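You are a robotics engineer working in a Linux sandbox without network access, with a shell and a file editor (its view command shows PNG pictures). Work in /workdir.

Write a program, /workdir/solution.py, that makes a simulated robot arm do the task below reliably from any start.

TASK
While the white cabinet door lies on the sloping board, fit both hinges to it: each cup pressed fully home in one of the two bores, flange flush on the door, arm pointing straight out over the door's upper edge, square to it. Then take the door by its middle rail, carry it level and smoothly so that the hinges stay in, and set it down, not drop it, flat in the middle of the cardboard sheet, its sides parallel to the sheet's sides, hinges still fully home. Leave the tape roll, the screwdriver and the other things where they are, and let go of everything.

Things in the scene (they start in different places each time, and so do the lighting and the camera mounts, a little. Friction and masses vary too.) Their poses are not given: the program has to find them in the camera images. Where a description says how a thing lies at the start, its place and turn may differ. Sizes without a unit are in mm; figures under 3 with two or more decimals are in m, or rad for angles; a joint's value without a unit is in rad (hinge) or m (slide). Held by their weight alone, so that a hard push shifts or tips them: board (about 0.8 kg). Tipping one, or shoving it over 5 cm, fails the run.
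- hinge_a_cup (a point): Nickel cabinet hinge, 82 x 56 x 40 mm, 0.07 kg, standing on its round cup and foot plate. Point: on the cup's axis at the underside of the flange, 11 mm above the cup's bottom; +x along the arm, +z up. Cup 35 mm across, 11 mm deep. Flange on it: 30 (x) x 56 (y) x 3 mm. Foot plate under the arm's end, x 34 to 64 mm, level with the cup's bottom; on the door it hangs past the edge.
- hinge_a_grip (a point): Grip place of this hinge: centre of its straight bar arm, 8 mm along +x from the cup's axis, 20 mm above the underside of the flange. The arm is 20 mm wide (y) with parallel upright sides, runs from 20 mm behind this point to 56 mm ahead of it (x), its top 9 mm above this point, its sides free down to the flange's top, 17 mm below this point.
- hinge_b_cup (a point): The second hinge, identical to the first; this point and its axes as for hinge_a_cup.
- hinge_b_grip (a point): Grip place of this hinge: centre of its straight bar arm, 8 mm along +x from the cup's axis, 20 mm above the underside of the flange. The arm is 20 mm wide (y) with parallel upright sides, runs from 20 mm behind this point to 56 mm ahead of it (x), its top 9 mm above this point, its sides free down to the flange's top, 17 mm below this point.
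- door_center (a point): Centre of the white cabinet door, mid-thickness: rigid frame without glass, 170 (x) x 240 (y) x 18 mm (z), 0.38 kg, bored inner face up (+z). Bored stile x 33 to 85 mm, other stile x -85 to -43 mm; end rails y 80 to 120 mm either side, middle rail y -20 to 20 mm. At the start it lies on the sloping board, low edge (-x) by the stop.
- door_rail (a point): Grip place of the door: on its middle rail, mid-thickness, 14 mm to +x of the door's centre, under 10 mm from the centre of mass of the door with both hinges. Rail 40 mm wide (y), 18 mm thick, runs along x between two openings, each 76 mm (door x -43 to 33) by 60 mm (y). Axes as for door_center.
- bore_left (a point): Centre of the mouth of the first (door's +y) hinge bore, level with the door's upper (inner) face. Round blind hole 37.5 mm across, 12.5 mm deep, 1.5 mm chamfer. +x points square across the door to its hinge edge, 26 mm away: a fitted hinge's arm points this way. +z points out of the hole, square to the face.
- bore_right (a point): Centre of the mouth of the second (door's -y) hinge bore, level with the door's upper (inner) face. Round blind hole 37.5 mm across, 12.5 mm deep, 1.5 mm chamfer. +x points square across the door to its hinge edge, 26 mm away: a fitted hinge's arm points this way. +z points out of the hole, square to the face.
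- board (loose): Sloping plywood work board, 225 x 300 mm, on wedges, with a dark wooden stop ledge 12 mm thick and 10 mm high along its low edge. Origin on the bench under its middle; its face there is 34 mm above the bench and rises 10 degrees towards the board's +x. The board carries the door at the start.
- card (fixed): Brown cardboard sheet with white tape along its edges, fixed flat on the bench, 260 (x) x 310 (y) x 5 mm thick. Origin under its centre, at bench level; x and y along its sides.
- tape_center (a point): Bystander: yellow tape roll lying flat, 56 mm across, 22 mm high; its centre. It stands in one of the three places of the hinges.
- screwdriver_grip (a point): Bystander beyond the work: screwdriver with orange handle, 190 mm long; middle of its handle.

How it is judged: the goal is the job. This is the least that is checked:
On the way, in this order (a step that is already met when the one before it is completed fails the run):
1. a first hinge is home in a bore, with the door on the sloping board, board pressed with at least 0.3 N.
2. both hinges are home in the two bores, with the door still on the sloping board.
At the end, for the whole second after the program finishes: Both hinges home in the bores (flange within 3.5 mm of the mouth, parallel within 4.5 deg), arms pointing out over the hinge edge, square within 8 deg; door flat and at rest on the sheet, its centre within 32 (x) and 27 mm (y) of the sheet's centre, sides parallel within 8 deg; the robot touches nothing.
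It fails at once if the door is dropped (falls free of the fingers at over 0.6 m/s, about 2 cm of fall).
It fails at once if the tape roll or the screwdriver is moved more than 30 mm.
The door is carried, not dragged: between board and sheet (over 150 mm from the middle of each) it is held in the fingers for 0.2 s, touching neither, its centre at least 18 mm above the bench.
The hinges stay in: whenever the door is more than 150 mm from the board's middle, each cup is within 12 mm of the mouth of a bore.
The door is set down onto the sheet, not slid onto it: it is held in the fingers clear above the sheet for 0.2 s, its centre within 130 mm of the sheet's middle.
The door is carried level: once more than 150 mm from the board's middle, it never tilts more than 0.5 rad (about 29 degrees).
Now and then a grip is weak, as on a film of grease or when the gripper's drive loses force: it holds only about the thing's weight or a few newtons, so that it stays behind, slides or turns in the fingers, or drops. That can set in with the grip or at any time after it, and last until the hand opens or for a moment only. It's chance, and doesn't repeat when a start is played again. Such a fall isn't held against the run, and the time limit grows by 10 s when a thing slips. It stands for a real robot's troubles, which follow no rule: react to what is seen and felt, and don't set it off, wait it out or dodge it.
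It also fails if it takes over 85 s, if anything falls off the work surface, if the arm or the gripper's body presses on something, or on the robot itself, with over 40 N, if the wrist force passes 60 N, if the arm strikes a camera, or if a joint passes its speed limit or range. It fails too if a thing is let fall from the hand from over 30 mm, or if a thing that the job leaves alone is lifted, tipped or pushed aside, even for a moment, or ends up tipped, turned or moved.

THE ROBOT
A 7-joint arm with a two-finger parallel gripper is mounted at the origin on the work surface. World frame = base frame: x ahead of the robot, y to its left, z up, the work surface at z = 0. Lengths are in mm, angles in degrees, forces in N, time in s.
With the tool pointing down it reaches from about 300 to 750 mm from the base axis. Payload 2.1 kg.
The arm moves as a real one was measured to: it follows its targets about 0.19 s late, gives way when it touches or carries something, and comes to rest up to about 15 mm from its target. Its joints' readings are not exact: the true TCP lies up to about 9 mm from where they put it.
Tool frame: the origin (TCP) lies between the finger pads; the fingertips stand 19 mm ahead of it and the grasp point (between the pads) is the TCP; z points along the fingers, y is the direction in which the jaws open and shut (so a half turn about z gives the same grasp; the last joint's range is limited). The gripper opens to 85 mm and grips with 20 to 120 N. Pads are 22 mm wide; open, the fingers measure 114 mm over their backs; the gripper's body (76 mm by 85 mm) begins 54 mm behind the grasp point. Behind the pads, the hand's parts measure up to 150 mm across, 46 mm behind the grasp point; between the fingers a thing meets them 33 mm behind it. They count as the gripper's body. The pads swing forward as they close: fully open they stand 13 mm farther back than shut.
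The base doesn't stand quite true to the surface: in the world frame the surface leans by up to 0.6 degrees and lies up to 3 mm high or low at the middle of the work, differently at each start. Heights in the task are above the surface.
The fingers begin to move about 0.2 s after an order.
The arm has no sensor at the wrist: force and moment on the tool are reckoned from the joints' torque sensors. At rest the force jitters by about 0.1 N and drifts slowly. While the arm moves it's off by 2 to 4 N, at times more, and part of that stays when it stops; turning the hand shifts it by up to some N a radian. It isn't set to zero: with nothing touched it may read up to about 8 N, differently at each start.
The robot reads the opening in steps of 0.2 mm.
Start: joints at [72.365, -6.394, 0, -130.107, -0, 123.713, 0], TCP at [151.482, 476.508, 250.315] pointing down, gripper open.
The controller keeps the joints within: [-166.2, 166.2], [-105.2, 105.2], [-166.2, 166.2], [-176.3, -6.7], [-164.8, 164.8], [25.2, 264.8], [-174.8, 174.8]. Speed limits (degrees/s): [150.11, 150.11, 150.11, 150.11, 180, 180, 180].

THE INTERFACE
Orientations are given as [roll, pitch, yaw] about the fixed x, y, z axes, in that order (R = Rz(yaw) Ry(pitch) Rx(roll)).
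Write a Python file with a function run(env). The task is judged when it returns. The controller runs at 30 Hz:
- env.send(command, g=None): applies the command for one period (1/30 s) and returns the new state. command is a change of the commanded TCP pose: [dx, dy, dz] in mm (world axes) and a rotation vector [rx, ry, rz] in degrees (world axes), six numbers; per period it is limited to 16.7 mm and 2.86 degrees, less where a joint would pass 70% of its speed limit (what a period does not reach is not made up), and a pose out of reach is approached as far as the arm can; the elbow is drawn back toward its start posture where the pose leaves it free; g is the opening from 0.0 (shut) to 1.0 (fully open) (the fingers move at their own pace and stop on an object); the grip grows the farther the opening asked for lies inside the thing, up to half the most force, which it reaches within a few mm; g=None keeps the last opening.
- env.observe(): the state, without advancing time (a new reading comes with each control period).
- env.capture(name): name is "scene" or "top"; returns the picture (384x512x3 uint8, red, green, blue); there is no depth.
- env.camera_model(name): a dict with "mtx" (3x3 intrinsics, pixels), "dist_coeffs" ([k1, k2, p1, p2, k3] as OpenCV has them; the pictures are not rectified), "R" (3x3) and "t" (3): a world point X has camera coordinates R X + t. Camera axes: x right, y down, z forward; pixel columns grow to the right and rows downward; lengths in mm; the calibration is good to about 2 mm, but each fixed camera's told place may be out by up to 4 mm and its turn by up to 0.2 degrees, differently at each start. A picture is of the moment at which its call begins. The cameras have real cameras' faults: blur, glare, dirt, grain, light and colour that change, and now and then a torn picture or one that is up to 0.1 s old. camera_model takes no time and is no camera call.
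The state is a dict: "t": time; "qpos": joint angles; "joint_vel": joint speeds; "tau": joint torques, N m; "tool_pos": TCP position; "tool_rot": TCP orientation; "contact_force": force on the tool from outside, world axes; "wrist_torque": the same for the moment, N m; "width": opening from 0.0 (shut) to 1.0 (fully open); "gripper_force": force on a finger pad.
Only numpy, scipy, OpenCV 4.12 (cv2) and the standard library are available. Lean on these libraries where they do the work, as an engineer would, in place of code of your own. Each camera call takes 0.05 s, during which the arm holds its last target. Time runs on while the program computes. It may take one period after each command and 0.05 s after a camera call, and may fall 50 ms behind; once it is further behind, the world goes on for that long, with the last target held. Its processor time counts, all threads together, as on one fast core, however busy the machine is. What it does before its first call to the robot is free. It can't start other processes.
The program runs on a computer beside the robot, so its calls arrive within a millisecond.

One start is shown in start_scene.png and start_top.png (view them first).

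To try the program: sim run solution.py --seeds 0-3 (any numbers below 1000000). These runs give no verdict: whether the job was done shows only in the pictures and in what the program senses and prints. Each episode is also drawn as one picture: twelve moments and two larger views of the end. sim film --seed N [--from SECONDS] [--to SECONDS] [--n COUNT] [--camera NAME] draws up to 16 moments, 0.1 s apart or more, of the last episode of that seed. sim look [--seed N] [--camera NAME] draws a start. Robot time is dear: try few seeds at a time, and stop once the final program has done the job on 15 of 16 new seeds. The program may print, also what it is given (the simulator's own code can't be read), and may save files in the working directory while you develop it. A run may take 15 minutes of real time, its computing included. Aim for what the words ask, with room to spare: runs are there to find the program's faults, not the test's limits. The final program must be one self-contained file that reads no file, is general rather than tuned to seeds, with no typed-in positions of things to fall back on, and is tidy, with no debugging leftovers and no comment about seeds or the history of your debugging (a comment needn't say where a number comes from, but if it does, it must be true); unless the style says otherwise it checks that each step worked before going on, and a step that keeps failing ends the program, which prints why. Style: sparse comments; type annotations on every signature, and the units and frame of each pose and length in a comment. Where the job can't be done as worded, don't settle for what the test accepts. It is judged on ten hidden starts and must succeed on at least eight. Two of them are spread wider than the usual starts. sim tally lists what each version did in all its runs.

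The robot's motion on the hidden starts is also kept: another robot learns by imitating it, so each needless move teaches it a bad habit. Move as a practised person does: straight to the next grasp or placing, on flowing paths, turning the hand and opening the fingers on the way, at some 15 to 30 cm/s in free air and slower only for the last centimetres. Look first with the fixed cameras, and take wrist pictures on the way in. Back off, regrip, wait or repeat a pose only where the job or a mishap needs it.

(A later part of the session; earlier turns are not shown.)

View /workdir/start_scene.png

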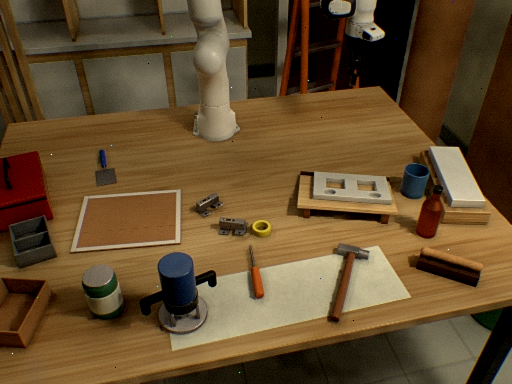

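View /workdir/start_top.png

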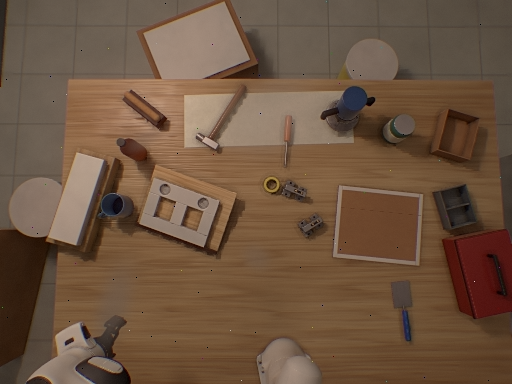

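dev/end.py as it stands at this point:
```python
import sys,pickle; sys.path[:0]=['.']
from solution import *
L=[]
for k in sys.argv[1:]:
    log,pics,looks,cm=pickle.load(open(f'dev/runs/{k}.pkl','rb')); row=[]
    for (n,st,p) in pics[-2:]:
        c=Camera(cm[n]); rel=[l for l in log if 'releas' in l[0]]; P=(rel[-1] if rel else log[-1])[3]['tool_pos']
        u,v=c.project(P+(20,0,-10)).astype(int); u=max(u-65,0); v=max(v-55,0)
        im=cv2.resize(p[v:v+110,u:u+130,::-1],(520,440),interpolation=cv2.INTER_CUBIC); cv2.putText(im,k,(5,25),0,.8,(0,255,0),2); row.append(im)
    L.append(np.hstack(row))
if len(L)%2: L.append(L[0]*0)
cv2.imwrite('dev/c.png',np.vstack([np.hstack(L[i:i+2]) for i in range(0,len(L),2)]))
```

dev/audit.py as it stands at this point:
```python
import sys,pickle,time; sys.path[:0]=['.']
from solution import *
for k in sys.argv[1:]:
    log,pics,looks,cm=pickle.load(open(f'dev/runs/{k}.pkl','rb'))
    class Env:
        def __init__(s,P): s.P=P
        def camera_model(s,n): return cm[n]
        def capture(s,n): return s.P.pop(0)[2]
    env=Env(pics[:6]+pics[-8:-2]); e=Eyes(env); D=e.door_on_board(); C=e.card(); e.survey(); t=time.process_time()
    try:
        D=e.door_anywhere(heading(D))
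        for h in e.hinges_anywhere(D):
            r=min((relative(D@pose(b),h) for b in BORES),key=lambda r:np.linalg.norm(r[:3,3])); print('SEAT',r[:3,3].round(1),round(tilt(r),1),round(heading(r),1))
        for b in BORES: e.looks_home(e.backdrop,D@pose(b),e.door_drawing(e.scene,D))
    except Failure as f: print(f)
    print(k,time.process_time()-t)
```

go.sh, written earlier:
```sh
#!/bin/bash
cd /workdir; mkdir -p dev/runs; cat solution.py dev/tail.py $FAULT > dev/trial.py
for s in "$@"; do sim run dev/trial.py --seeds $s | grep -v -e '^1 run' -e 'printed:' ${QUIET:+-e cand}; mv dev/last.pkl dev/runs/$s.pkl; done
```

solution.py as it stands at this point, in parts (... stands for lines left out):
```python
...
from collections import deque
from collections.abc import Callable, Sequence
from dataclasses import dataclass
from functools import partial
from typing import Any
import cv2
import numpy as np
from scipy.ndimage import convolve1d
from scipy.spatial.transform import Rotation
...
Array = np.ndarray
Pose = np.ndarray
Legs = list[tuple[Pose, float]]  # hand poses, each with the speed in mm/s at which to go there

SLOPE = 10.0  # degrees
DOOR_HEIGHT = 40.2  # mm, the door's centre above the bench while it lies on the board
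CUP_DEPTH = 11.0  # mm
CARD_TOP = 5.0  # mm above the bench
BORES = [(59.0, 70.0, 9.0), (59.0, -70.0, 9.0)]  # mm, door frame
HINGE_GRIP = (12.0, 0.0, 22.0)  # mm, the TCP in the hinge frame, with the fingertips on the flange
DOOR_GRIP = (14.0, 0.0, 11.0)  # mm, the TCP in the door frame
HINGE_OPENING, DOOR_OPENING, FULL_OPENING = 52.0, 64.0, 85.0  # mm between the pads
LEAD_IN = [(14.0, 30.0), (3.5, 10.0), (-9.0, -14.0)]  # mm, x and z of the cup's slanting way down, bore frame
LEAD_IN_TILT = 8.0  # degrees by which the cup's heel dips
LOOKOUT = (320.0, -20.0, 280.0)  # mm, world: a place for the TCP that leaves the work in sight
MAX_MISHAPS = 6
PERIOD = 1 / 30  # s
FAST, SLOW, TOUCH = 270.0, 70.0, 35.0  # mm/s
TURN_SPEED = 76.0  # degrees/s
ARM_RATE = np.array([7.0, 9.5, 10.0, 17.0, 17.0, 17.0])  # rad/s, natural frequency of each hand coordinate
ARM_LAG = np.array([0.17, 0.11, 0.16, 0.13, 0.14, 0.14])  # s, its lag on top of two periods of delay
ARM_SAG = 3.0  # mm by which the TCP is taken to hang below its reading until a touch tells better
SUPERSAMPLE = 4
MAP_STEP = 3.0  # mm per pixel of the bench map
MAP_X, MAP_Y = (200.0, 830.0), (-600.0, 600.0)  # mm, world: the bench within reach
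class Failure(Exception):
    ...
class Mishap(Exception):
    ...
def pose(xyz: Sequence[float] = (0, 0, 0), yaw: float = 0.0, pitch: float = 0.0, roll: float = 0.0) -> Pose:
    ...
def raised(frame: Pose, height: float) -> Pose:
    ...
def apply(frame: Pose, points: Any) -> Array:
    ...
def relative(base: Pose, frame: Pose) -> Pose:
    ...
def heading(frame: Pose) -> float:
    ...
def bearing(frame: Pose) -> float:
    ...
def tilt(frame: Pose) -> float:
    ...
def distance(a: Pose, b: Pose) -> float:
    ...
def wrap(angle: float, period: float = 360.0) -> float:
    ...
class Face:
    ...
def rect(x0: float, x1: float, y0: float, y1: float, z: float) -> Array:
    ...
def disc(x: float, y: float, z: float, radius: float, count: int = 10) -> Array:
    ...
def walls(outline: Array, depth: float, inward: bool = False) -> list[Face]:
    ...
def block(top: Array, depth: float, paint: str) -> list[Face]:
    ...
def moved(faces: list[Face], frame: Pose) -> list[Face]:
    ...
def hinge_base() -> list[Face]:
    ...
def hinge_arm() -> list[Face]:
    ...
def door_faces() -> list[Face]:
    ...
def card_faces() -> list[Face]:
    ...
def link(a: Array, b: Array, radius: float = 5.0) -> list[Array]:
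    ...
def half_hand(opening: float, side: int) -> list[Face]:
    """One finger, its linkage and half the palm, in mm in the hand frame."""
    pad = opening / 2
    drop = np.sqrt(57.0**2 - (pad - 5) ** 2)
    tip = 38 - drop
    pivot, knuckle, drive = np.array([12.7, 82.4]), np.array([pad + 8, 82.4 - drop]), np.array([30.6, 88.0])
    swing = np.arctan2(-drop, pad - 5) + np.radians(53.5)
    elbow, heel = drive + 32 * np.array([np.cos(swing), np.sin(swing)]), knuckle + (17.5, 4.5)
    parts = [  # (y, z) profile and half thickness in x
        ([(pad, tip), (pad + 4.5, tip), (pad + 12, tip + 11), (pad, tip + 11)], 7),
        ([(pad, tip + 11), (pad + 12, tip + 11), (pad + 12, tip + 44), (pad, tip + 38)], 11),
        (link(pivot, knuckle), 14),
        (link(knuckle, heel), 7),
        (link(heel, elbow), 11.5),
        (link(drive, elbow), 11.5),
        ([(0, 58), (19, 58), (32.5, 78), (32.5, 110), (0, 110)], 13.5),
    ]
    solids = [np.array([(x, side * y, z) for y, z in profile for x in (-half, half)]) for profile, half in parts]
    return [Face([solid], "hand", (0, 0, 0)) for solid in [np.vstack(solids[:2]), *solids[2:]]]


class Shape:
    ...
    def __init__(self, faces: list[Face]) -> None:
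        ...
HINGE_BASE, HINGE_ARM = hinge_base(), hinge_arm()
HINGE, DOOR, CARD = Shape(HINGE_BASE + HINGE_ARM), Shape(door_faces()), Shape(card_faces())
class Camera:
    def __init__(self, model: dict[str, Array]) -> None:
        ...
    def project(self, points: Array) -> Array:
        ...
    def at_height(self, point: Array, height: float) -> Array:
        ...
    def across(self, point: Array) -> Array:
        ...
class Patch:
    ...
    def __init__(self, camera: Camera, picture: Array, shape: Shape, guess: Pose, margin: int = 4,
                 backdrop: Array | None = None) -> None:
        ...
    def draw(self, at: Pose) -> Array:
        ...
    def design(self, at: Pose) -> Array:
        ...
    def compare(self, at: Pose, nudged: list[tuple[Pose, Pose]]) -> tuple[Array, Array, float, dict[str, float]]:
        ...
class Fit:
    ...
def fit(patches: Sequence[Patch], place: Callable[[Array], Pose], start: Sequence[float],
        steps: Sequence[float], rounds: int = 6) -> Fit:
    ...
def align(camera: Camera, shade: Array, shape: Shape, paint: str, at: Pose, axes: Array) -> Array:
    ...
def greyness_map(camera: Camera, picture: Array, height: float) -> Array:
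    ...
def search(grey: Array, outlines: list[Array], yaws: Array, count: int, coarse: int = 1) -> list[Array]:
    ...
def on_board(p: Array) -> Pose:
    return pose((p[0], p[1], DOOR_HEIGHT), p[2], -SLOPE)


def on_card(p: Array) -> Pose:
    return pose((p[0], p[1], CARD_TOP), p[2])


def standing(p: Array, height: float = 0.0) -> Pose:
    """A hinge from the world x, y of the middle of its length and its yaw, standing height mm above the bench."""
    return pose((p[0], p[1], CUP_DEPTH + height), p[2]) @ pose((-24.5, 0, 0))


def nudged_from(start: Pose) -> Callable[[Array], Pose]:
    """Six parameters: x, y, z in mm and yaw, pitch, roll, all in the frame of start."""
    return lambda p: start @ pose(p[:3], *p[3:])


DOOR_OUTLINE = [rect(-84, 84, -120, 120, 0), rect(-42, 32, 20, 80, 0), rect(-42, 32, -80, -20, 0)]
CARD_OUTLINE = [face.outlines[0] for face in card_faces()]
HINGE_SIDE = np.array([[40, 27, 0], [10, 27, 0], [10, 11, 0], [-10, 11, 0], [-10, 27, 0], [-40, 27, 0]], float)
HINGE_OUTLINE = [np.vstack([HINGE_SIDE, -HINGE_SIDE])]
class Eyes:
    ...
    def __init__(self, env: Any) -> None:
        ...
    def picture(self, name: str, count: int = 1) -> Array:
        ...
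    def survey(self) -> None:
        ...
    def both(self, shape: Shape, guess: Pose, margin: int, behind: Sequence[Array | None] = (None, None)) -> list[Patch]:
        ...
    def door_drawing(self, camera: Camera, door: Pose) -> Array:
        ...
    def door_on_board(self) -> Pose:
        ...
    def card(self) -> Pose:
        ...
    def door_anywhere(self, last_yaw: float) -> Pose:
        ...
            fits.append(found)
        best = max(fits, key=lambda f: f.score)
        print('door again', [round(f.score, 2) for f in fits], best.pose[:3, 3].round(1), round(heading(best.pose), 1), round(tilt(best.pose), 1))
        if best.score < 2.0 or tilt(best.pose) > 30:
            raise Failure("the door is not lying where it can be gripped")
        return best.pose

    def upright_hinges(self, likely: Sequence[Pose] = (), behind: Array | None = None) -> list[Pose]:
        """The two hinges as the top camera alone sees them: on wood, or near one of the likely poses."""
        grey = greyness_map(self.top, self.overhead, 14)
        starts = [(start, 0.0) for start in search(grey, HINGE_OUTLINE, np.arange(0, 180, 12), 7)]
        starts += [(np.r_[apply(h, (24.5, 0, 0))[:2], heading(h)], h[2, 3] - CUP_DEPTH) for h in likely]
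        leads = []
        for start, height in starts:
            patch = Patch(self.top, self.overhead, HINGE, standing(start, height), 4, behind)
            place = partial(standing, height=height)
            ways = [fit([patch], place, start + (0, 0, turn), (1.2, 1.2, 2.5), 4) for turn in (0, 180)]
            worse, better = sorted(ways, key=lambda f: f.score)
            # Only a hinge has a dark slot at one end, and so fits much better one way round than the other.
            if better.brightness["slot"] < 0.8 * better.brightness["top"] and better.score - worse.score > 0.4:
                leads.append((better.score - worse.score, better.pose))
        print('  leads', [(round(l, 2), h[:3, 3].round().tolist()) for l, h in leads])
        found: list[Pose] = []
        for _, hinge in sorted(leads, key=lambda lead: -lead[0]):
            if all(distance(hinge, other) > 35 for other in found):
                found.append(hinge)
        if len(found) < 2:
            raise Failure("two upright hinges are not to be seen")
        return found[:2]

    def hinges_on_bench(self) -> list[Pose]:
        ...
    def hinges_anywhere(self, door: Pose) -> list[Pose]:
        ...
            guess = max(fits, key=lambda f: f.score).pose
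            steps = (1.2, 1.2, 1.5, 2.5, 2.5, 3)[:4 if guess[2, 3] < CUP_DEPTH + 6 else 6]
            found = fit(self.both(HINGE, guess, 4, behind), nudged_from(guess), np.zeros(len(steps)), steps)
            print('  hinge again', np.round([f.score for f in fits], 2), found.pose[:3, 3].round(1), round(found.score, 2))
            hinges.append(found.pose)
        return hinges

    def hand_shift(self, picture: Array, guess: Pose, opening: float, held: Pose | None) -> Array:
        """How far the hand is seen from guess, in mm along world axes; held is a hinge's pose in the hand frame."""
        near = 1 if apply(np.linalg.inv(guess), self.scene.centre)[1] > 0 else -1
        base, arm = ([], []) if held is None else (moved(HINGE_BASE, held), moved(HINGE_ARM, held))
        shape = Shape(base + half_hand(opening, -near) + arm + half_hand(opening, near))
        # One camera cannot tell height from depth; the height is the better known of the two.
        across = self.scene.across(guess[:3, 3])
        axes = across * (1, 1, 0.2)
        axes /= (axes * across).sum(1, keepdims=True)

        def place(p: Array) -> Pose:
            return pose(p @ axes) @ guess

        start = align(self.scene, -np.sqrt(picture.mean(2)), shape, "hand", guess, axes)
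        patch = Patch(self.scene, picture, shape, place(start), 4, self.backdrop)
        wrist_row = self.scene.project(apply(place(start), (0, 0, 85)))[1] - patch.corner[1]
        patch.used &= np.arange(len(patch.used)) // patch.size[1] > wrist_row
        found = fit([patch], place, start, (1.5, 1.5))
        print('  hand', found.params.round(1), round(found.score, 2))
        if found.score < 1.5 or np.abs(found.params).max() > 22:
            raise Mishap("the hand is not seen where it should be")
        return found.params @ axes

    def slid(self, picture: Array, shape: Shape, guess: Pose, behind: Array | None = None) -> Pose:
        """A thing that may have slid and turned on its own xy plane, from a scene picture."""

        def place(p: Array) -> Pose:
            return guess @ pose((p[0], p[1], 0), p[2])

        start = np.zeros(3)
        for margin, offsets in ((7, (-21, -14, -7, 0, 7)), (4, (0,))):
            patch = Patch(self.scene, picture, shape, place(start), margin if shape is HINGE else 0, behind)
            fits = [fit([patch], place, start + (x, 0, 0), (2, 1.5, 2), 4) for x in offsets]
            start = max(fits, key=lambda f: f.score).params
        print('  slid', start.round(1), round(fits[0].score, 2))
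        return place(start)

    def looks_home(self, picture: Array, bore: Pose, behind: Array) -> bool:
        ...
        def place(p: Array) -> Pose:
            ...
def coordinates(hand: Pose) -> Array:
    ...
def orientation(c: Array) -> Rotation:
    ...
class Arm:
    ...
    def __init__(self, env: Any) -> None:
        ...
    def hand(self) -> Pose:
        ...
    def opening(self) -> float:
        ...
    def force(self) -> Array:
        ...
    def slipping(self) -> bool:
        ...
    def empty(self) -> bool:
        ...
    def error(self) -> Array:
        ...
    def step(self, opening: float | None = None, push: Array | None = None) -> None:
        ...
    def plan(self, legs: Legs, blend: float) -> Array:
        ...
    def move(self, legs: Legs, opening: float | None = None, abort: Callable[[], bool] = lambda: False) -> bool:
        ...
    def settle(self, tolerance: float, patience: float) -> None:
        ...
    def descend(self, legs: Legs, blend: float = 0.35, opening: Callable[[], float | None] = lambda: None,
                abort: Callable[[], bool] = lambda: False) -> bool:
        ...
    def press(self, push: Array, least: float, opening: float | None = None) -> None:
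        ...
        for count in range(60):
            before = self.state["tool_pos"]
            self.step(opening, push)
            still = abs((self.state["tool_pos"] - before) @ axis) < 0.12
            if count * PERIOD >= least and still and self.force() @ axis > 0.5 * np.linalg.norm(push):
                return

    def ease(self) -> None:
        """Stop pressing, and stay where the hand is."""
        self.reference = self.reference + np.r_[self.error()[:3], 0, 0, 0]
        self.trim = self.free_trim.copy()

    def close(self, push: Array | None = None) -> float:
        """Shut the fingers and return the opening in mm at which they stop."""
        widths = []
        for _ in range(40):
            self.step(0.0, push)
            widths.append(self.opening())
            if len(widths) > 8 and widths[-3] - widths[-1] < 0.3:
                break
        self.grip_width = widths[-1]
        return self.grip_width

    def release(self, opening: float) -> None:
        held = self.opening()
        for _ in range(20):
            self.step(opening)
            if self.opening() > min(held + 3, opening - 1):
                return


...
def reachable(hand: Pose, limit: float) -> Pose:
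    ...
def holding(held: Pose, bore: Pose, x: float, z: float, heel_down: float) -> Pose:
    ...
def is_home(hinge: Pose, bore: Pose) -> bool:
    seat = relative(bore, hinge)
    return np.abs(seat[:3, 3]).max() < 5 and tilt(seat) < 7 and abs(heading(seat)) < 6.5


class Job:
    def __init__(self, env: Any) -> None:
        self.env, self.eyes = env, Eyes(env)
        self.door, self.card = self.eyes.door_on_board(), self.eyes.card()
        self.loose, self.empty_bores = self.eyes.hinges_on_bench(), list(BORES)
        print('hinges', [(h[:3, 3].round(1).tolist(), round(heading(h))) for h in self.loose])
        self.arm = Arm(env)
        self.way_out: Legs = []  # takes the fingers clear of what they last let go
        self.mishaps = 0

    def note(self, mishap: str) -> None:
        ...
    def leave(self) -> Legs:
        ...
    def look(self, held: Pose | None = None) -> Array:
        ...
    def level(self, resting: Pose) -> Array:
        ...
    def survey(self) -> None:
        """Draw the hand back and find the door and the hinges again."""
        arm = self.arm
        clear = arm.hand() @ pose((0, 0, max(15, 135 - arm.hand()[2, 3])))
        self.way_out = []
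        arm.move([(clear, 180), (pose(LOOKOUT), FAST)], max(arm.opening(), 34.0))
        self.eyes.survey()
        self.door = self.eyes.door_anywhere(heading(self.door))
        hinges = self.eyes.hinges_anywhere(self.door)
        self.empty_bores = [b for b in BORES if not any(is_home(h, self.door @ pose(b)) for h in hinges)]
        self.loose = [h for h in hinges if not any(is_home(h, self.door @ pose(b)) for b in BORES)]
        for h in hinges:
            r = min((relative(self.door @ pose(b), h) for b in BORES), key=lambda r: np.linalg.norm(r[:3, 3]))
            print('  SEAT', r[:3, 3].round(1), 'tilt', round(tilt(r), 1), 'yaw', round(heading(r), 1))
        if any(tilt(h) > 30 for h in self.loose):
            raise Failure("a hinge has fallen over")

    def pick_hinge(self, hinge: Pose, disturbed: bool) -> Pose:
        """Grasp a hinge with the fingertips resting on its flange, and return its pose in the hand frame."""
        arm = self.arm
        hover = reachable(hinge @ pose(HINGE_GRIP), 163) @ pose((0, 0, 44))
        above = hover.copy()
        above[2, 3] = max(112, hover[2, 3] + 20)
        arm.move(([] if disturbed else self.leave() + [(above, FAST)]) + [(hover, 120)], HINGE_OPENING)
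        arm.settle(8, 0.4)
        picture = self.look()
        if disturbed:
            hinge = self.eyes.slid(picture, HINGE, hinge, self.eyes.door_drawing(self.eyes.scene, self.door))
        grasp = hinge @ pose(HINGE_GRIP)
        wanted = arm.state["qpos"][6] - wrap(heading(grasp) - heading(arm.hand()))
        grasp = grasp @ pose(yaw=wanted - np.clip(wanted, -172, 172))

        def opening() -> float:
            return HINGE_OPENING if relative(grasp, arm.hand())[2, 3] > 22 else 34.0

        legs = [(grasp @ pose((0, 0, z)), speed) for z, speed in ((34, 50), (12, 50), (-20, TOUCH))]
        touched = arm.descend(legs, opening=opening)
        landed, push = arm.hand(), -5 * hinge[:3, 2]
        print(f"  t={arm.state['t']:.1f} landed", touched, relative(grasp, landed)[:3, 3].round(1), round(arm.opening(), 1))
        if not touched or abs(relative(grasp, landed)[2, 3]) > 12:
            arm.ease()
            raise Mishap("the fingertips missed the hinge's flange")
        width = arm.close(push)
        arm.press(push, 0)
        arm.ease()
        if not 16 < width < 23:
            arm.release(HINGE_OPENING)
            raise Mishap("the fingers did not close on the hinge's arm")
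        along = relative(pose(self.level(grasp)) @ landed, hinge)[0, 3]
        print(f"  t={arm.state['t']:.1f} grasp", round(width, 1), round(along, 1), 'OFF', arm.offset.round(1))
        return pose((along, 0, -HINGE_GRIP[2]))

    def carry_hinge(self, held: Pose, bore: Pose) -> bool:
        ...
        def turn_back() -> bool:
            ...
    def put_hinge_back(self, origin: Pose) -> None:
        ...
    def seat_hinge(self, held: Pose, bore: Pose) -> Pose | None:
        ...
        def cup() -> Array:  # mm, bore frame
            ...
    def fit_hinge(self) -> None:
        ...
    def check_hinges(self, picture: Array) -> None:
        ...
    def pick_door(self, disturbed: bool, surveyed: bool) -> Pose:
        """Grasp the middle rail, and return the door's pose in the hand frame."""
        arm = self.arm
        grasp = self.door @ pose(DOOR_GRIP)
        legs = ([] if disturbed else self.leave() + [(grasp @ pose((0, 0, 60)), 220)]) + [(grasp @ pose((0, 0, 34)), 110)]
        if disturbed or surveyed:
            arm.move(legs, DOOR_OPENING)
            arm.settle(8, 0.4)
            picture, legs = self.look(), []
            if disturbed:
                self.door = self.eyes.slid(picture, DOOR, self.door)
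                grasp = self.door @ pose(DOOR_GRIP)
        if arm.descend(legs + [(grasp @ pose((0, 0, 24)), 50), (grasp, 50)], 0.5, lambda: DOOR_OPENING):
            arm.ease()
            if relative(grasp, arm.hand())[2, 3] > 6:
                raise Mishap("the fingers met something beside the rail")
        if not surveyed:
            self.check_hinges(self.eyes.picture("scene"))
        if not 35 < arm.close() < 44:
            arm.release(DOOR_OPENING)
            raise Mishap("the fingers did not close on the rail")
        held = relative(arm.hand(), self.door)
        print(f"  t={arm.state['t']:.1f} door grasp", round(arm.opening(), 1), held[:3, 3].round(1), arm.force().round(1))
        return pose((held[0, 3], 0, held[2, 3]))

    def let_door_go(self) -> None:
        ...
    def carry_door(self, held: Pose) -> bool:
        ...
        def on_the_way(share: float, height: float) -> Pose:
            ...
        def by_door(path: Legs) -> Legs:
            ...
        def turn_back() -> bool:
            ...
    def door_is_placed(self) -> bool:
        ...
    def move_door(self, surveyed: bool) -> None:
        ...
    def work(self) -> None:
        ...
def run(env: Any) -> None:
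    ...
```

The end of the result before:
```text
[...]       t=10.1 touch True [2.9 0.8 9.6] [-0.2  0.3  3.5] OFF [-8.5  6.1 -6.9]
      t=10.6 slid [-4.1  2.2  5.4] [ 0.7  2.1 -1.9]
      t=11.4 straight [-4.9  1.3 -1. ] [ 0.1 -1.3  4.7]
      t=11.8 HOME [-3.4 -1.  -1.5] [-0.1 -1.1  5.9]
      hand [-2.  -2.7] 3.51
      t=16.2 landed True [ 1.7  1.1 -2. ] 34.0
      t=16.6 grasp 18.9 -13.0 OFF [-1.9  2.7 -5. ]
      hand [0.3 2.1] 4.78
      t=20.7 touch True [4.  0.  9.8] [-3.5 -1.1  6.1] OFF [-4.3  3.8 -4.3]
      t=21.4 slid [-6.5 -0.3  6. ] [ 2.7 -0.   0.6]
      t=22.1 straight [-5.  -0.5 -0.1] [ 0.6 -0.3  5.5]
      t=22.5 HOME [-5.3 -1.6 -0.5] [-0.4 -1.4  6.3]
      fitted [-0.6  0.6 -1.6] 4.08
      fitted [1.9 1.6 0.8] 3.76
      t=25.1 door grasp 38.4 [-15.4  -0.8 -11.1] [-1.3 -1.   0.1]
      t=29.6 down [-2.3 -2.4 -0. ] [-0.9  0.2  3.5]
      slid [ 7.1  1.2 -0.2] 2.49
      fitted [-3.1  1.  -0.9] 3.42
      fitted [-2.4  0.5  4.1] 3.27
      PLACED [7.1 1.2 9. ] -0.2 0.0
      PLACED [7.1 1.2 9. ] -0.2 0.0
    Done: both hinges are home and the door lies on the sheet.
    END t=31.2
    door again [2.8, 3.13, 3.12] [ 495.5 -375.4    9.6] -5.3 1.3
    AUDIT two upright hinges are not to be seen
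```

```bash
cd /workdir; cat > dev/t3.py <<'E'
import sys,pickle,time; sys.path[:0]=['.']
import solution
from solution import *
solution.print=lambda *a:None
def test(e,D,tag):
    bh=e.door_drawing(e.top,D)
    for b in BORES:
        B=D@pose(b); r=[]
        pa=Patch(e.top,e.overhead,HINGE,B,5,bh)
        f=fit([pa],lambda p:B@pose((p[0],p[1],0),p[2]),np.zeros(3),(1.5,1.5,2.5),5)
        F=f.pose@pose((49,0,0),180)
        g=fit([pa],lambda p:F@pose((p[0],p[1],0),p[2]),np.zeros(3),(1.5,1.5,2.5),5)
        none=pa.compare(pose((0,300,0))@B,[])[2]; br=f.brightness
        print(tag,f.params.round(1),'lead %.2f gain %.2f slot %.2f hole %.2f'%(f.score-g.score,f.score-none,br['slot']/br['top'],br['hole']/br['plate']))
for k in sys.argv[1:]:
    log,pics,looks,cm=pickle.load(open(f'dev/runs/{k}.pkl','rb'))
    class Env:
        def __init__(s,P): s.P=P
        def camera_model(s,n): return cm[n]
        def capture(s,n): return s.P.pop(0)[2]
    env=Env(pics[:6]+pics[-8:-2]); e=Eyes(env); D=e.door_on_board(); test(e,D,'empty'); e.survey(); test(e,e.door_anywhere(heading(D)),'FULL ')
class Env:
    def __init__(s,k): s.d=pickle.load(open(f'dev/cap{k}.pkl','rb')); s.i=0
    def camera_model(s,n): return s.d[n][0]
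    def capture(s,n): s.i+=1; return s.d[n][1][s.i%3]
for k in range(8,16):
    e=Eyes(Env(k)); test(e,e.door_on_board(),'empty')
E
OPENBLAS_NUM_THREADS=1 python dev/t3.py 4 6 7; python dev/end.py 6 7
```

View /workdir/dev/c.png

```text
empty [ 2.6 -0.5 -0.4] lead -0.22 gain -1.50 slot 0.97 hole 0.99
empty [ 2.1 -1.3  1.3] lead -0.22 gain -1.57 slot 1.10 hole 0.98
FULL  [-0.4 -0.6  2.2] lead 0.58 gain 1.73 slot 0.25 hole -0.42
FULL  [ 0.4 -2.   3.5] lead 0.32 gain 1.37 slot 0.22 hole -0.33
empty [3.1 0.2 1.1] lead -0.12 gain -1.78 slot 1.00 hole 1.15
empty [ 2.  -0.5 -1. ] lead -0.24 gain -1.92 slot 0.70 hole 0.98
FULL  [-0.8 -2.9 -2. ] lead 0.54 gain 1.68 slot 0.15 hole -0.35
FULL  [-0.4 -4.3 -0.1] lead 0.39 gain 1.32 slot 0.14 hole -0.39
empty [ 3.7  0.6 -1.2] lead -0.16 gain -2.54 slot 1.24 hole 1.04
empty [ 4.3 -1.2 -0.4] lead -0.18 gain -2.66 slot 1.19 hole 1.20
FULL  [-0.3 -2.9  1. ] lead 0.38 gain 1.57 slot 0.18 hole -0.29
FULL  [-0.2 -1.8  4.9] lead 0.31 gain 1.40 slot 0.22 hole -0.40
empty [ 2.  -0.3 -0.5] lead -0.20 gain -1.59 slot 0.97 hole 1.17
empty [ 2.9  0.2 -1.6] lead -0.19 gain -1.54 slot 1.05 hole 1.05
empty [ 2.9 -0.7  1.9] lead -0.16 gain -1.47 slot 1.07 hole 1.02
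empty [ 2.6  2.  -1.1] lead -0.16 gain -1.95 slot 1.03 hole 1.08
empty [ 2.7  0.8 -1.8] lead -0.23 gain -1.77 slot 1.06 hole 1.04
empty [ 2.9 -1.1  0.5] lead -0.26 gain -2.14 slot 0.91 hole 1.01
empty [ 0.3  1.3 -0.9] lead -0.17 gain -2.31 slot 1.11 hole 1.12
empty [ 0.9  1.4 -2.6] lead -0.23 gain -2.21 slot 1.07 hole 1.02
empty [ 0.2 -3.6  4.1] lead -0.25 gain -2.40 slot 0.88 hole 1.04
empty [-0.1 -0.6  1.2] lead -0.25 gain -2.40 slot 0.86 hole 1.11
empty [ 1.5  1.8 -3.7] lead -0.17 gain -1.89 slot 1.19 hole 1.04
empty [ 2.1  2.4 -2.6] lead -0.25 gain -2.15 slot 1.20 hole 1.02
empty [ 2.3 -0.8  0.2] lead -0.30 gain -1.93 slot 0.93 hole 1.12
empty [ 3.2  2.  -2.8] lead -0.23 gain -2.08 slot 0.95 hole 1.05
empty [ 2.  -0.8 -0.2] lead -0.19 gain -2.03 slot 1.01 hole 1.14
empty [ 2.2 -1.9  2.8] lead -0.14 gain -2.33 slot 0.92 hole 0.97
```

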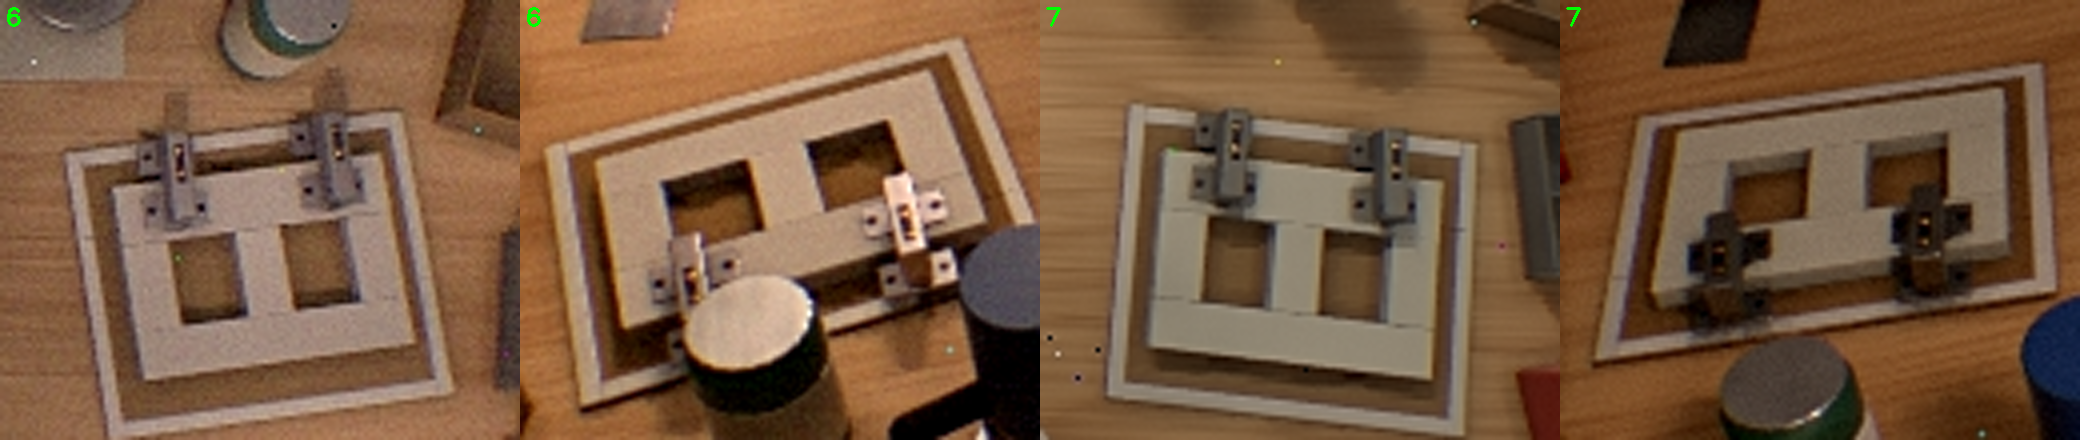

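```bash
cd /workdir; cat > dev/edlib.py <<'E'
s=open('solution.py').read()
def between(a,b,new):
    global s
    i=s.index(a); j=s.index(b,i) if b else len(s); s=s[:i]+new+s[j:]
def rep(a,b):
    global s
    assert a in s,a
    s=s.replace(a,b)
def save(): open('solution.py','w').write(s)
E
cat > dev/ed.py <<'E'
from edlib import *
rep("tip = 38 - drop","tip = 39 - drop")
rep("np.array([12.7, 82.4]), np.array([pad + 8, 82.4 - drop]), np.array([30.6, 88.0])","np.array([12.7, 83.4]), np.array([pad + 8, 83.4 - drop]), np.array([30.6, 89.0])")
rep("[(0, 58), (19, 58), (32.5, 78),","[(0, 59), (19, 59), (32.5, 79),")
between("    def upright_hinges(","    def hand_shift(",'''    def hinges_on_wood(self) -> list[Pose]:
        """Upright hinges as the top camera alone sees them, taken to stand on the bench; the clearest come first."""
        leads = []
        for start in search(greyness_map(self.top, self.overhead, 14), HINGE_OUTLINE, np.arange(0, 180, 12), 7):
            patch = Patch(self.top, self.overhead, HINGE, standing(start))
            ways = [fit([patch], standing, start + (0, 0, turn), (1.2, 1.2, 2.5), 4) for turn in (0, 180)]
            worse, better = sorted(ways, key=lambda f: f.score)
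            # Only a hinge has a dark slot at one end, and so fits much better one way round than the other.
            if has_slot(better) and better.score - worse.score > 0.4:
                leads.append((better.score - worse.score, better.pose))
        print('  leads', [(round(l, 2), h[:3, 3].round().tolist()) for l, h in leads])
        return [hinge for _, hinge in sorted(leads, key=lambda lead: -lead[0])]

    def located(self, guesses: list[Pose], behind: Sequence[Array | None] = (None, None)) -> Pose:
        """Fix a hinge with both cameras, from guesses at rising heights on one line of sight of the top camera."""
        guess = guesses[len(guesses) // 2]
        if len(guesses) > 1:
            patches = [Patch(self.top, self.overhead, HINGE, guess, 4, behind[0]),
                       Patch(self.scene, self.backdrop, HINGE, guess, 2 * len(guesses) + 2, behind[1])]
            fits = [fit(patches, nudged_from(g), np.zeros(4), (1.5, 1.5, 2, 2.5), 3) for g in guesses]
            guess = max(fits, key=lambda f: f.score).pose
            print('  heights', np.round([f.score for f in fits], 2))
        flat = guess[2, 3] < CUP_DEPTH + 6 and tilt(guess) < 1
        steps = (1.2, 1.2, 1.5, 2.5) + (() if flat else (2.5, 3.0))
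        return fit(self.both(HINGE, guess, 4, behind), nudged_from(guess), np.zeros(len(steps)), steps).pose

    def hinges_on_bench(self) -> list[Pose]:
        return [self.located([hinge]) for hinge in self.hinges_on_wood()[:2]]

    def hinges_anywhere(self, door: Pose) -> list[Pose]:
        behind = [self.door_drawing(camera, door) for camera in (self.top, self.scene)]
        hinges = []
        for bore in (door @ pose(b) for b in BORES):
            patch = Patch(self.top, self.overhead, HINGE, bore @ pose((-6, 0, 0)), 7, behind[0])
            fits = [fit([patch], partial(slid_from, bore), (x, 0, 0), (2, 2, 3), 5) for x in (-22, -11, 0, 10)]
            best = max(fits, key=lambda f: f.score)
            bare = patch.compare(bore @ pose((0, 300, 0)), [])[2]
            print('  at bore', best.params.round(1), round(best.score - bare, 2), has_slot(best))
            if has_slot(best) and best.score > bare + 0.2:
                on_face = best.pose.copy()
                on_face[:3, 3] = self.top.at_height(best.pose[:3, 3], best.pose[2, 3] + CUP_DEPTH)
                hinges.append(self.located([best.pose, on_face], behind))
        for seen in self.hinges_on_wood() if len(hinges) < 2 else []:
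            if len(hinges) < 2 and all(distance(seen, other) > 45 for other in hinges):
                heights = np.arange(CUP_DEPTH, 70, 9)
                guesses = [pose(self.top.at_height(seen[:3, 3], z), heading(seen)) for z in heights]
                hinges.append(self.located(guesses, behind))
        return hinges

''')
between("def standing(","def nudged_from",'''def standing(p: Array) -> Pose:
    """A hinge on the bench, from the world x, y in mm of the middle of its length, and its yaw."""
    return pose((p[0], p[1], CUP_DEPTH), p[2]) @ pose((-24.5, 0, 0))


def slid_from(start: Pose, p: Array) -> Pose:
    """The pose start, moved by x, y in mm and turned by a yaw in its own frame."""
    return start @ pose((p[0], p[1], 0), p[2])


def has_slot(hinge: Fit) -> bool:
    return hinge.brightness["slot"] < 0.8 * hinge.brightness["top"]


''')
rep('''from a scene picture."""

        def place(p: Array) -> Pose:
            return guess @ pose((p[0], p[1], 0), p[2])

        start = np.zeros(3)''','''from a scene picture."""
        place, start = partial(slid_from, guess), np.zeros(3)''')
rep("        print('hinges',","        if len(self.loose) < 2:\n            raise Failure(\"the two hinges were not found\")\n        print('hinges',")
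rep('''        if any(tilt(h) > 30 for h in self.loose):
            raise Failure("a hinge has fallen over")''','''        if len(hinges) < 2 or any(tilt(h) > 30 for h in self.loose):
            raise Failure("a hinge has fallen over or is out of sight")''')
rep("np.abs(seat[:3, 3]).max() < 5 and tilt(seat) < 7","np.abs(seat[:3, 3]).max() < 6 and tilt(seat) < 7")
between("    def ease(","    def release(",'''    def ease(self) -> None:
        """Stop pressing down, and stay where the hand is."""
        self.reference = self.reference + np.r_[self.error()[:3], 0, 0, 0]
        self.trim[:3] = np.r_[(self.reference - self.command)[:2], self.free_trim[2]]

    def close(self, width: float, push: Array | None = None) -> bool:
        """Shut the fingers, gently while they meet a thing width mm wide; tell whether they stopped on it."""
        for opening in np.arange(width + 6, width - 3, -1.5):
            self.step(opening, push)
        widths = []
        for _ in range(30):
            self.step(0.0, push)
            widths.append(self.opening())
            if len(widths) > 7 and widths[-2] - widths[-1] < 0.1:
                break
        self.grip_width = widths[-1]
        return abs(self.grip_width - width) < 4

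''')
rep("width = arm.close(push)","gripped = arm.close(ARM_WIDTH, push)")
rep("if not 16 < width < 23:","if not gripped:")
rep('round(width, 1), round(along','round(arm.grip_width, 1), round(along')
rep("if not 35 < arm.close() < 44:","if not arm.close(RAIL_WIDTH):")
rep("HINGE_GRIP =","ARM_WIDTH, RAIL_WIDTH = 20.0, 40.0  # mm, the hinge's arm and the door's middle rail\nHINGE_GRIP =")
save()
E
python dev/ed.py; OPENBLAS_NUM_THREADS=1 python dev/audit.py 4 6 7 | grep -e SEAT -e bore;  dev/go.sh 8 9 10 11 | grep -v -e leads -e drawn -e card -e heights
```

```text
  at bore [-0.8 -0.5  2.2] 1.46 True
  at bore [ 0.5 -1.5  3.3] 1.07 True
SEAT [-0.4 -0.3  0.8] 1.2 1.2
SEAT [ 0.1 -1.1  3.2] 3.2 3.3
  at bore [-0.8 -2.5 -2.2] 1.44 True
  at bore [-0.2 -4.4  0.3] 1.08 True
SEAT [-0.5 -3.  -1.6] 2.7 -2.6
SEAT [-0.2 -3.6  0.6] 2.9 0.1
  at bore [-1.1 -3.2  0.9] 1.48 True
  at bore [-0.5 -2.   4.9] 1.2 True
SEAT [-0.6 -3.8 -1.1] 2.8 0.1
SEAT [-0.4 -3.   0.5] 1.4 4.5
seed 8: ran (70.93 s, 4.47 s of it while the program computed)
  peaks (forces smoothed over 0.04 s; joint_speed as a share of its limit): {'wrist_N': 12.32, 'joint_speed': 0.66}
    door [444.6 281.8  -2.9] [10.2 -1.8 -0.2] 4.3 5.59
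    hinges [([562.4, 65.7, 12.6], -129), ([710.4, -73.3, 11.8], 148)]
      hand [5. 2.] 3.52
      t=6.0 landed True [ 1.2 -0.9 -2.2] 34.0
      t=6.5 grasp 18.9 -12.6 OFF [ 0.1  5.1 -1.3]
      hand [-3.   0.7] 4.58
      t=11.0 touch True [-0.2  1.1  3.4] [0.1 0.5 5.9] OFF [-2.   2.8 -1.1]
      t=11.1 slid [0.  1.1 3.3] [-2.7 -0.7  9.5]
      t=11.8 straight [0.1 0.7 1.7] [-0.8  0.3  4.8]
      t=12.2 HOME [-0.3  1.5  0.8] [-1.7 -1.1  6.5]
      hand [ 4.6 -0.8] 3.94
      t=16.9 landed True [-0.3 -0.1 -0.9] 34.0
      t=17.4 grasp 18.9 -11.8 OFF [-2.   7.8 -2.5]
    17.6 s: the hinge slips: putting it back to grip it anew
      hand [-0.1 -0.1] 3.83
      slid [-7.4 -3.7 -0.3] 2.35
      t=21.2 landed True [ 0.2  0.4 -0.9] 34.0
      t=21.8 grasp 18.9 -12.5 OFF [-2.2  7.8 -2.9]
      hand [-3.3 -0.4] 5.09
      t=26.3 touch True [ 5.2 -0.6 10.1] [-0.7 -0.1  4.4] OFF [-2.8  4.5 -3. ]
      t=27.8 slid [-10.    1.8   5.8] [ 1.8  1.5 -0.2]
      t=28.2 straight [-12.1  -0.4   0.2] [-0.1  2.   1.2]
      t=28.6 HOME [-10.2   0.8  -0.9] [-3.1  0.3  6.4]
      fitted [-1.2  0.8 -5.9] 3.47
      fitted [-1.   2.6  0.5] 3.53
      t=31.2 door grasp 38.4 [-15.3  -1.2 -11.5] [-1.  -0.4 -0.8]
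      t=35.6 down [-1.1 -0.4  3.2] [-0.7  0.1  3.6]
      slid [-0.7  3.9 -0.8] 3.31
      fitted [-0.6  0.3 -8.1] 4.56
      fitted [-0.   1.9  2.7] 3.92
    36.9 s: a hinge does not look home
    door again [2.67, 3.59, 3.58] [ 506.6 -273.3   15.9] 2.7 1.9
      at bore [-1.6 -1.7 -8.4] 1.35 True
      at bore [-1.4 -2.9  3.1] 1.2 True
      SEAT [-0.9 -1.6 -3.8] tilt 2.6 yaw -7.9
      SEAT [-0.9  0.6  1. ] tilt 0.7 yaw 2.0
      hand [ 4.2 -1.4] 5.09
      t=44.4 landed True [-2.4  1.1 -1.3] 34.0
      t=44.9 grasp 18.9 -9.7 OFF [ 0.3  8.1 -2.4]
    45.1 s: the hinge slips: putting it back to grip it anew
      hand [-0.1  0.1] 5.07
      slid [-3.3  4.4  1.7] 3.46
      t=48.5 landed True [-3.5  1.1 -1. ] 34.0
      t=49.0 grasp 18.9 -8.1 OFF [-0.1  8.1 -2.6]
      hand [-1.   0.3] 3.59
      t=51.5 touch True [3.4 0.7 8.4] [-0.9  0.8  4.3] OFF [-0.4  7.1 -2.5]
      t=53.0 slid [-6.2  0.1  8. ] [3.  0.  6.9]
      t=53.7 straight [-14.5   3.1   8. ] [-1.1 -0.3  6.6]
      t=54.1 HOME [-7.2  1.2  6.7] [-2.  -0.1  8.9]
    54.1 s: the hinge is neither in the bore nor flat on the door
    door again [2.44, 3.08, 3.2] [ 511.4 -273.1   15.4] 0.6 0.7
      at bore [-14.3  -6.8   2.5] 1.34 True
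      at bore [-1.  -2.9  2.2] 1.14 True
      SEAT [-14.8  -2.3  12.1] tilt 0.2 yaw 2.5
      SEAT [-1.  -0.4  0.2] tilt 0.7 yaw 2.3
      hand [ 0.7 -0.5] 4.7
      t=61.4 landed True [-1.9  0.6 -3.4] 34.0
      t=61.9 grasp 18.9 -13.0 OFF [ 3.   7.8 -0.3]
      hand [-0.3  0.3] 4.38
      t=64.5 touch True [ 0.2 -0.7  2.1] [-0.3  0.4  4.2] OFF [ 2.7  7.5 -0.2]
      t=64.6 slid [ 0.7 -1.   2.3] [-1.   0.7  5.7]
      t=65.4 straight [-3.3  2.5  1.4] [-1.2  0.4  4.4]
      t=65.8 HOME [-0.8  3.1  0.5] [-2.1  1.9  6.5]
      PLACED [ 6.9  2.8 10.4] -2.5 0.7
    Done: both hinges are home and the door lies on the sheet.
    END t=65.8
    door again [2.61, 3.61, 3.53] [ 510.  -272.3   15.3] 1.4 1.7
      at bore [ 0.2 -2.1  1.4] 1.25 True
      at bore [-0.9 -2.9  4.2] 1.21 True
      SEAT [ 0.7 -1.4 -2.8] tilt 1.9 yaw 1.7
      SEAT [-0.9  1.1  1.2] tilt 0.9 yaw 2.0
      PLACED [ 5.5  3.6 10.3] -1.6 1.7
seed 9: ran (35.94 s, 2.14 s of it while the program computed)
  peaks (forces smoothed over 0.04 s; joint_speed as a share of its limit): {'wrist_N': 12.23, 'joint_speed': 0.7}
    door [421.6 262.8   6.3] [-6.3  1.3  0.1] 5.02 5.48
    hinges [([447.8, -150.7, 10.5], 84), ([458.2, -1.7, 9.9], 57)]
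      hand [ 5.7 -1.4] 3.17
      t=5.5 landed True [-0.5  0.8 -0.8] 34.0
      t=6.0 grasp 18.9 -11.4 OFF [ 2.3  5.3 -3.8]
      hand [-0.5  2.5] 4.67
      t=9.9 touch True [ 1.1 -1.1  9.4] [-0.2 -0.6  3.7] OFF [-0.7  6.2 -2.8]
      t=10.1 slid [-1.4  1.8  6. ] [-0.1  0.2 -2. ]
      t=10.7 straight [-2.4 -0.2 -0.8] [-2.1  0.6  3. ]
      t=11.1 HOME [-1.2  1.4 -1.4] [-2.3 -0.9  5.6]
      hand [ 0.4 -3.7] 3.64
      t=15.6 landed True [0.5 0.9 0.4] 34.0
      t=16.1 grasp 18.9 -12.4 OFF [ 4.1  5.3 -4. ]
      hand [-0.4  3.3] 5.33
      t=19.8 touch True [ 3.7 -0.6  9. ] [-1.9 -0.5  4.3] OFF [ 0.1  6.3 -2.8]
      t=20.4 slid [-4.9 -0.2  5.2] [ 1.3  0.6 -1.6]
      t=21.2 straight [-7.1 -0.6 -0.1] [-2.5 -0.6  3.7]
      t=21.6 HOME [-5.5  0.9 -0.6] [-2.4  0.   4.9]
      fitted [-3.4  2.3 -4.1] 4.96
      fitted [-2.5  3.7 -4.3] 3.83
      t=24.2 door grasp 38.4 [-15.4  -0.7 -11.2] [-0.4 -0.4 -1.1]
      t=28.7 down [-0.5  2.8  4.6] [-0.4  1.9  4.6]
      slid [-1.6  8.4 -0.6] 1.94
      fitted [-0.2 -1.   0.9] 4.4
      fitted [-1.2 -2.3  5.2] 3.37
      PLACED [-1.6  8.4  9. ] -0.6 0.0
      PLACED [-1.6  8.4  9. ] -0.6 0.0
    Done: both hinges are home and the door lies on the sheet.
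    END t=30.6
    door again [2.33, 2.64, 2.82] [ 621.9 -279.5   13. ] -6.5 1.3
      at bore [ 0.4 -2.5  1.1] 1.1 True
      at bore [ 0.5 -2.8  2.1] 1.39 True
      SEAT [ 2.5 -3.4 -4.3] tilt 10.6 yaw 1.7
      SEAT [ 1.  -3.4  0.4] tilt 3.7 yaw 3.7
      PLACED [-2.2  8.8  8. ] -0.0 1.3
seed 10: ran (34.78 s, 1.68 s of it while the program computed)
  peaks (forces smoothed over 0.04 s; joint_speed as a share of its limit): {'wrist_N': 10.69, 'joint_speed': 0.31}
    door [504.6 269.7   4.7] [1.1 3.9 0.5] 4.29 4.06
    hinges [([523.1, 58.6, 9.6], -28), ([435.5, -60.1, 9.5], -72)]
      hand [ 4.2 -0. ] 4.37
      t=5.3 landed True [-1.1 -0.6  2. ] 34.0
      t=5.8 grasp 18.9 -7.1 OFF [-2.7  5.  -6.2]
      hand [-0.5  1. ] 4.36
      t=9.8 touch True [-2.4  0.6  1.7] [-1.3 -0.2  6.9] OFF [-4.1  5.2 -5.9]
      t=9.8 slid [-1.7  0.9  1.7] [-2.9 -0.5 10. ]
      t=10.5 straight [-3.3 -0.1  0.4] [-1.5  2.1  2.8]
      t=10.9 HOME [-1.3 -0.4 -0.2] [-2.6 -1.8  8.2]
      hand [-0.8 -1.6] 3.22
      t=15.3 landed True [-0.1 -0.1 -1.6] 34.0
      t=15.8 grasp 18.9 -12.0 OFF [-1.5  4.  -5.9]
      hand [0.6 1.6] 4.59
      t=19.5 touch True [ 2.6 -0.5  9.7] [-1.5 -0.7  3.4] OFF [-3.1  5.3 -5.4]
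      t=20.1 slid [-6.  -0.1  5.5] [ 2.2  1.2 -0.5]
      t=20.8 straight [-7.  -0.6  0.5] [-1.  -1.2  3.4]
      t=21.2 HOME [-5.6  0.9 -0.2] [-1.4 -1.2  5.3]
      fitted [-1.5  3.  -3. ] 4.26
      fitted [-2.6  4.3 -2.6] 3.39
      t=23.8 door grasp 38.4 [-15.   -0.4 -11.8] [-0.9 -0.6  1.9]
      t=28.4 down [-2.8 -1.8  5.2] [-0.3  1.4  3.1]
      slid [ 1.5  0.5 -0.3] 3.24
      fitted [-1.2  0.7  1.2] 3.52
      fitted [-3.  -0.6  1.9] 3.77
      PLACED [1.5 0.5 9. ] -0.3 0.0
      PLACED [1.5 0.5 9. ] -0.3 0.0
    Done: both hinges are home and the door lies on the sheet.
    END t=29.9
    door again [2.68, 3.25, 3.31] [ 446.1 -328.    10.7] -4.1 0.5
      at bore [-0.2 -2.1  1.7] 1.58 True
      at bore [-0.1 -3.1  1.6] 1.35 True
      SEAT [-0.4 -1.8  0.4] tilt 1.5 yaw 0.9
      SEAT [ 0.1 -2.8  0.3] tilt 0.8 yaw 1.5
      PLACED [-1.7  0.2  5.7] -0.2 0.5
seed 11: ran (41.32 s, 3.0 s of it while the program computed)
  peaks (forces smoothed over 0.04 s; joint_speed as a share of its limit): {'wrist_N': 10.04, 'joint_speed': 0.5}
    door [422.6 271.5  17.4] [ 5.5 -3.6  0.3] 3.26 3.39
    hinges [([644.5, -44.0, 13.2], 68), ([459.6, 64.3, 11.8], -52)]
      hand [2.5 8. ] 4.84
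      t=5.7 landed True [ 0.4  0.5 -3.2] 34.0
      t=6.2 grasp 18.9 -14.0 OFF [-7.   4.   1.3]
      hand [-2.6  0.3] 4.28
      t=10.2 touch True [-2.   1.1  1.4] [-0.9 -2.8  8.1] OFF [-8.4  1.8  1.4]
      t=10.2 slid [-1.4  1.2  1.7] [-1.5 -3.3 11.2]
      t=10.9 straight [-2.3 -2.   0.4] [ 0.4 -1.   2.6]
      t=11.3 HOME [-0.8 -0.5 -0.4] [ 1.1 -3.2  5. ]
      hand [ 5.1 -2.2] 4.55
      t=15.6 landed True [-0.5 -0.2 -0.2] 34.0
      t=16.1 grasp 18.9 -11.4 OFF [-5.2  6.3  0.5]
      hand [-4.1  0.9] 4.18
      t=19.5 touch True [ 3.1 -0.3  9.4] [-2.2 -0.9  5.3] OFF [-7.7  2.8  0.8]
      t=20.1 slid [-5.2 -0.8  5.6] [ 3.1 -0.1 -0.3]
      t=20.9 straight [-6.8 -1.5  0.5] [-2.8 -1.2  6.8]
      t=21.3 HOME [-5.9  1.3  0.2] [-1.1 -0.5  7.2]
      fitted [-6.9  5.2 -2.1] 4.06
      fitted [-3.8  6.4 -2.4] 3.07
    23.3 s: a hinge does not look home
    door again [2.94, 2.93, 2.32] [419.9 267.8  38.6] 17.8 11.6
      at bore [-1.6 -0.1 -1.1] 1.89 True
      at bore [-1.7  1.4  0.5] 1.96 True
      SEAT [-1.5  0.   1.1] tilt 0.5 yaw -1.5
      SEAT [-1.7  2.3 -1.5] tilt 1.2 yaw 0.2
      hand [-1.1  0.6] 4.84
      t=31.1 door grasp 38.4 [-15.5  -1.  -11.9] [-0.  -1.   0.4]
      t=35.3 down [-1.3 -9.1  4.9] [-0.6  0.9  3.4]
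      slid [ 3.3 -3.1 -0.5] 2.74
      fitted [-1.6  2.3  0.6] 3.11
      fitted [-0.3  2.4  3.1] 3.77
      PLACED [ 3.3 -3.1  9. ] -0.5 0.0
      PLACED [ 3.3 -3.1  9. ] -0.5 0.0
    Done: both hinges are home and the door lies on the sheet.
    END t=36.8
    door again [2.69, 3.27, 3.22] [ 470.7 -233.8   14.1] -8.3 2.6
      at bore [-1.2 -1.   0. ] 0.93 True
      at bore [-1.5 -1.3  2.9] 0.87 True
      SEAT [-1.5 -2.4 -2.8] tilt 1.9 yaw 0.3
      SEAT [-2.1 -1.   2.4] tilt 3.0 yaw 2.8
      PLACED [ 5.6 -2.6  9.1] -0.3 2.6
```

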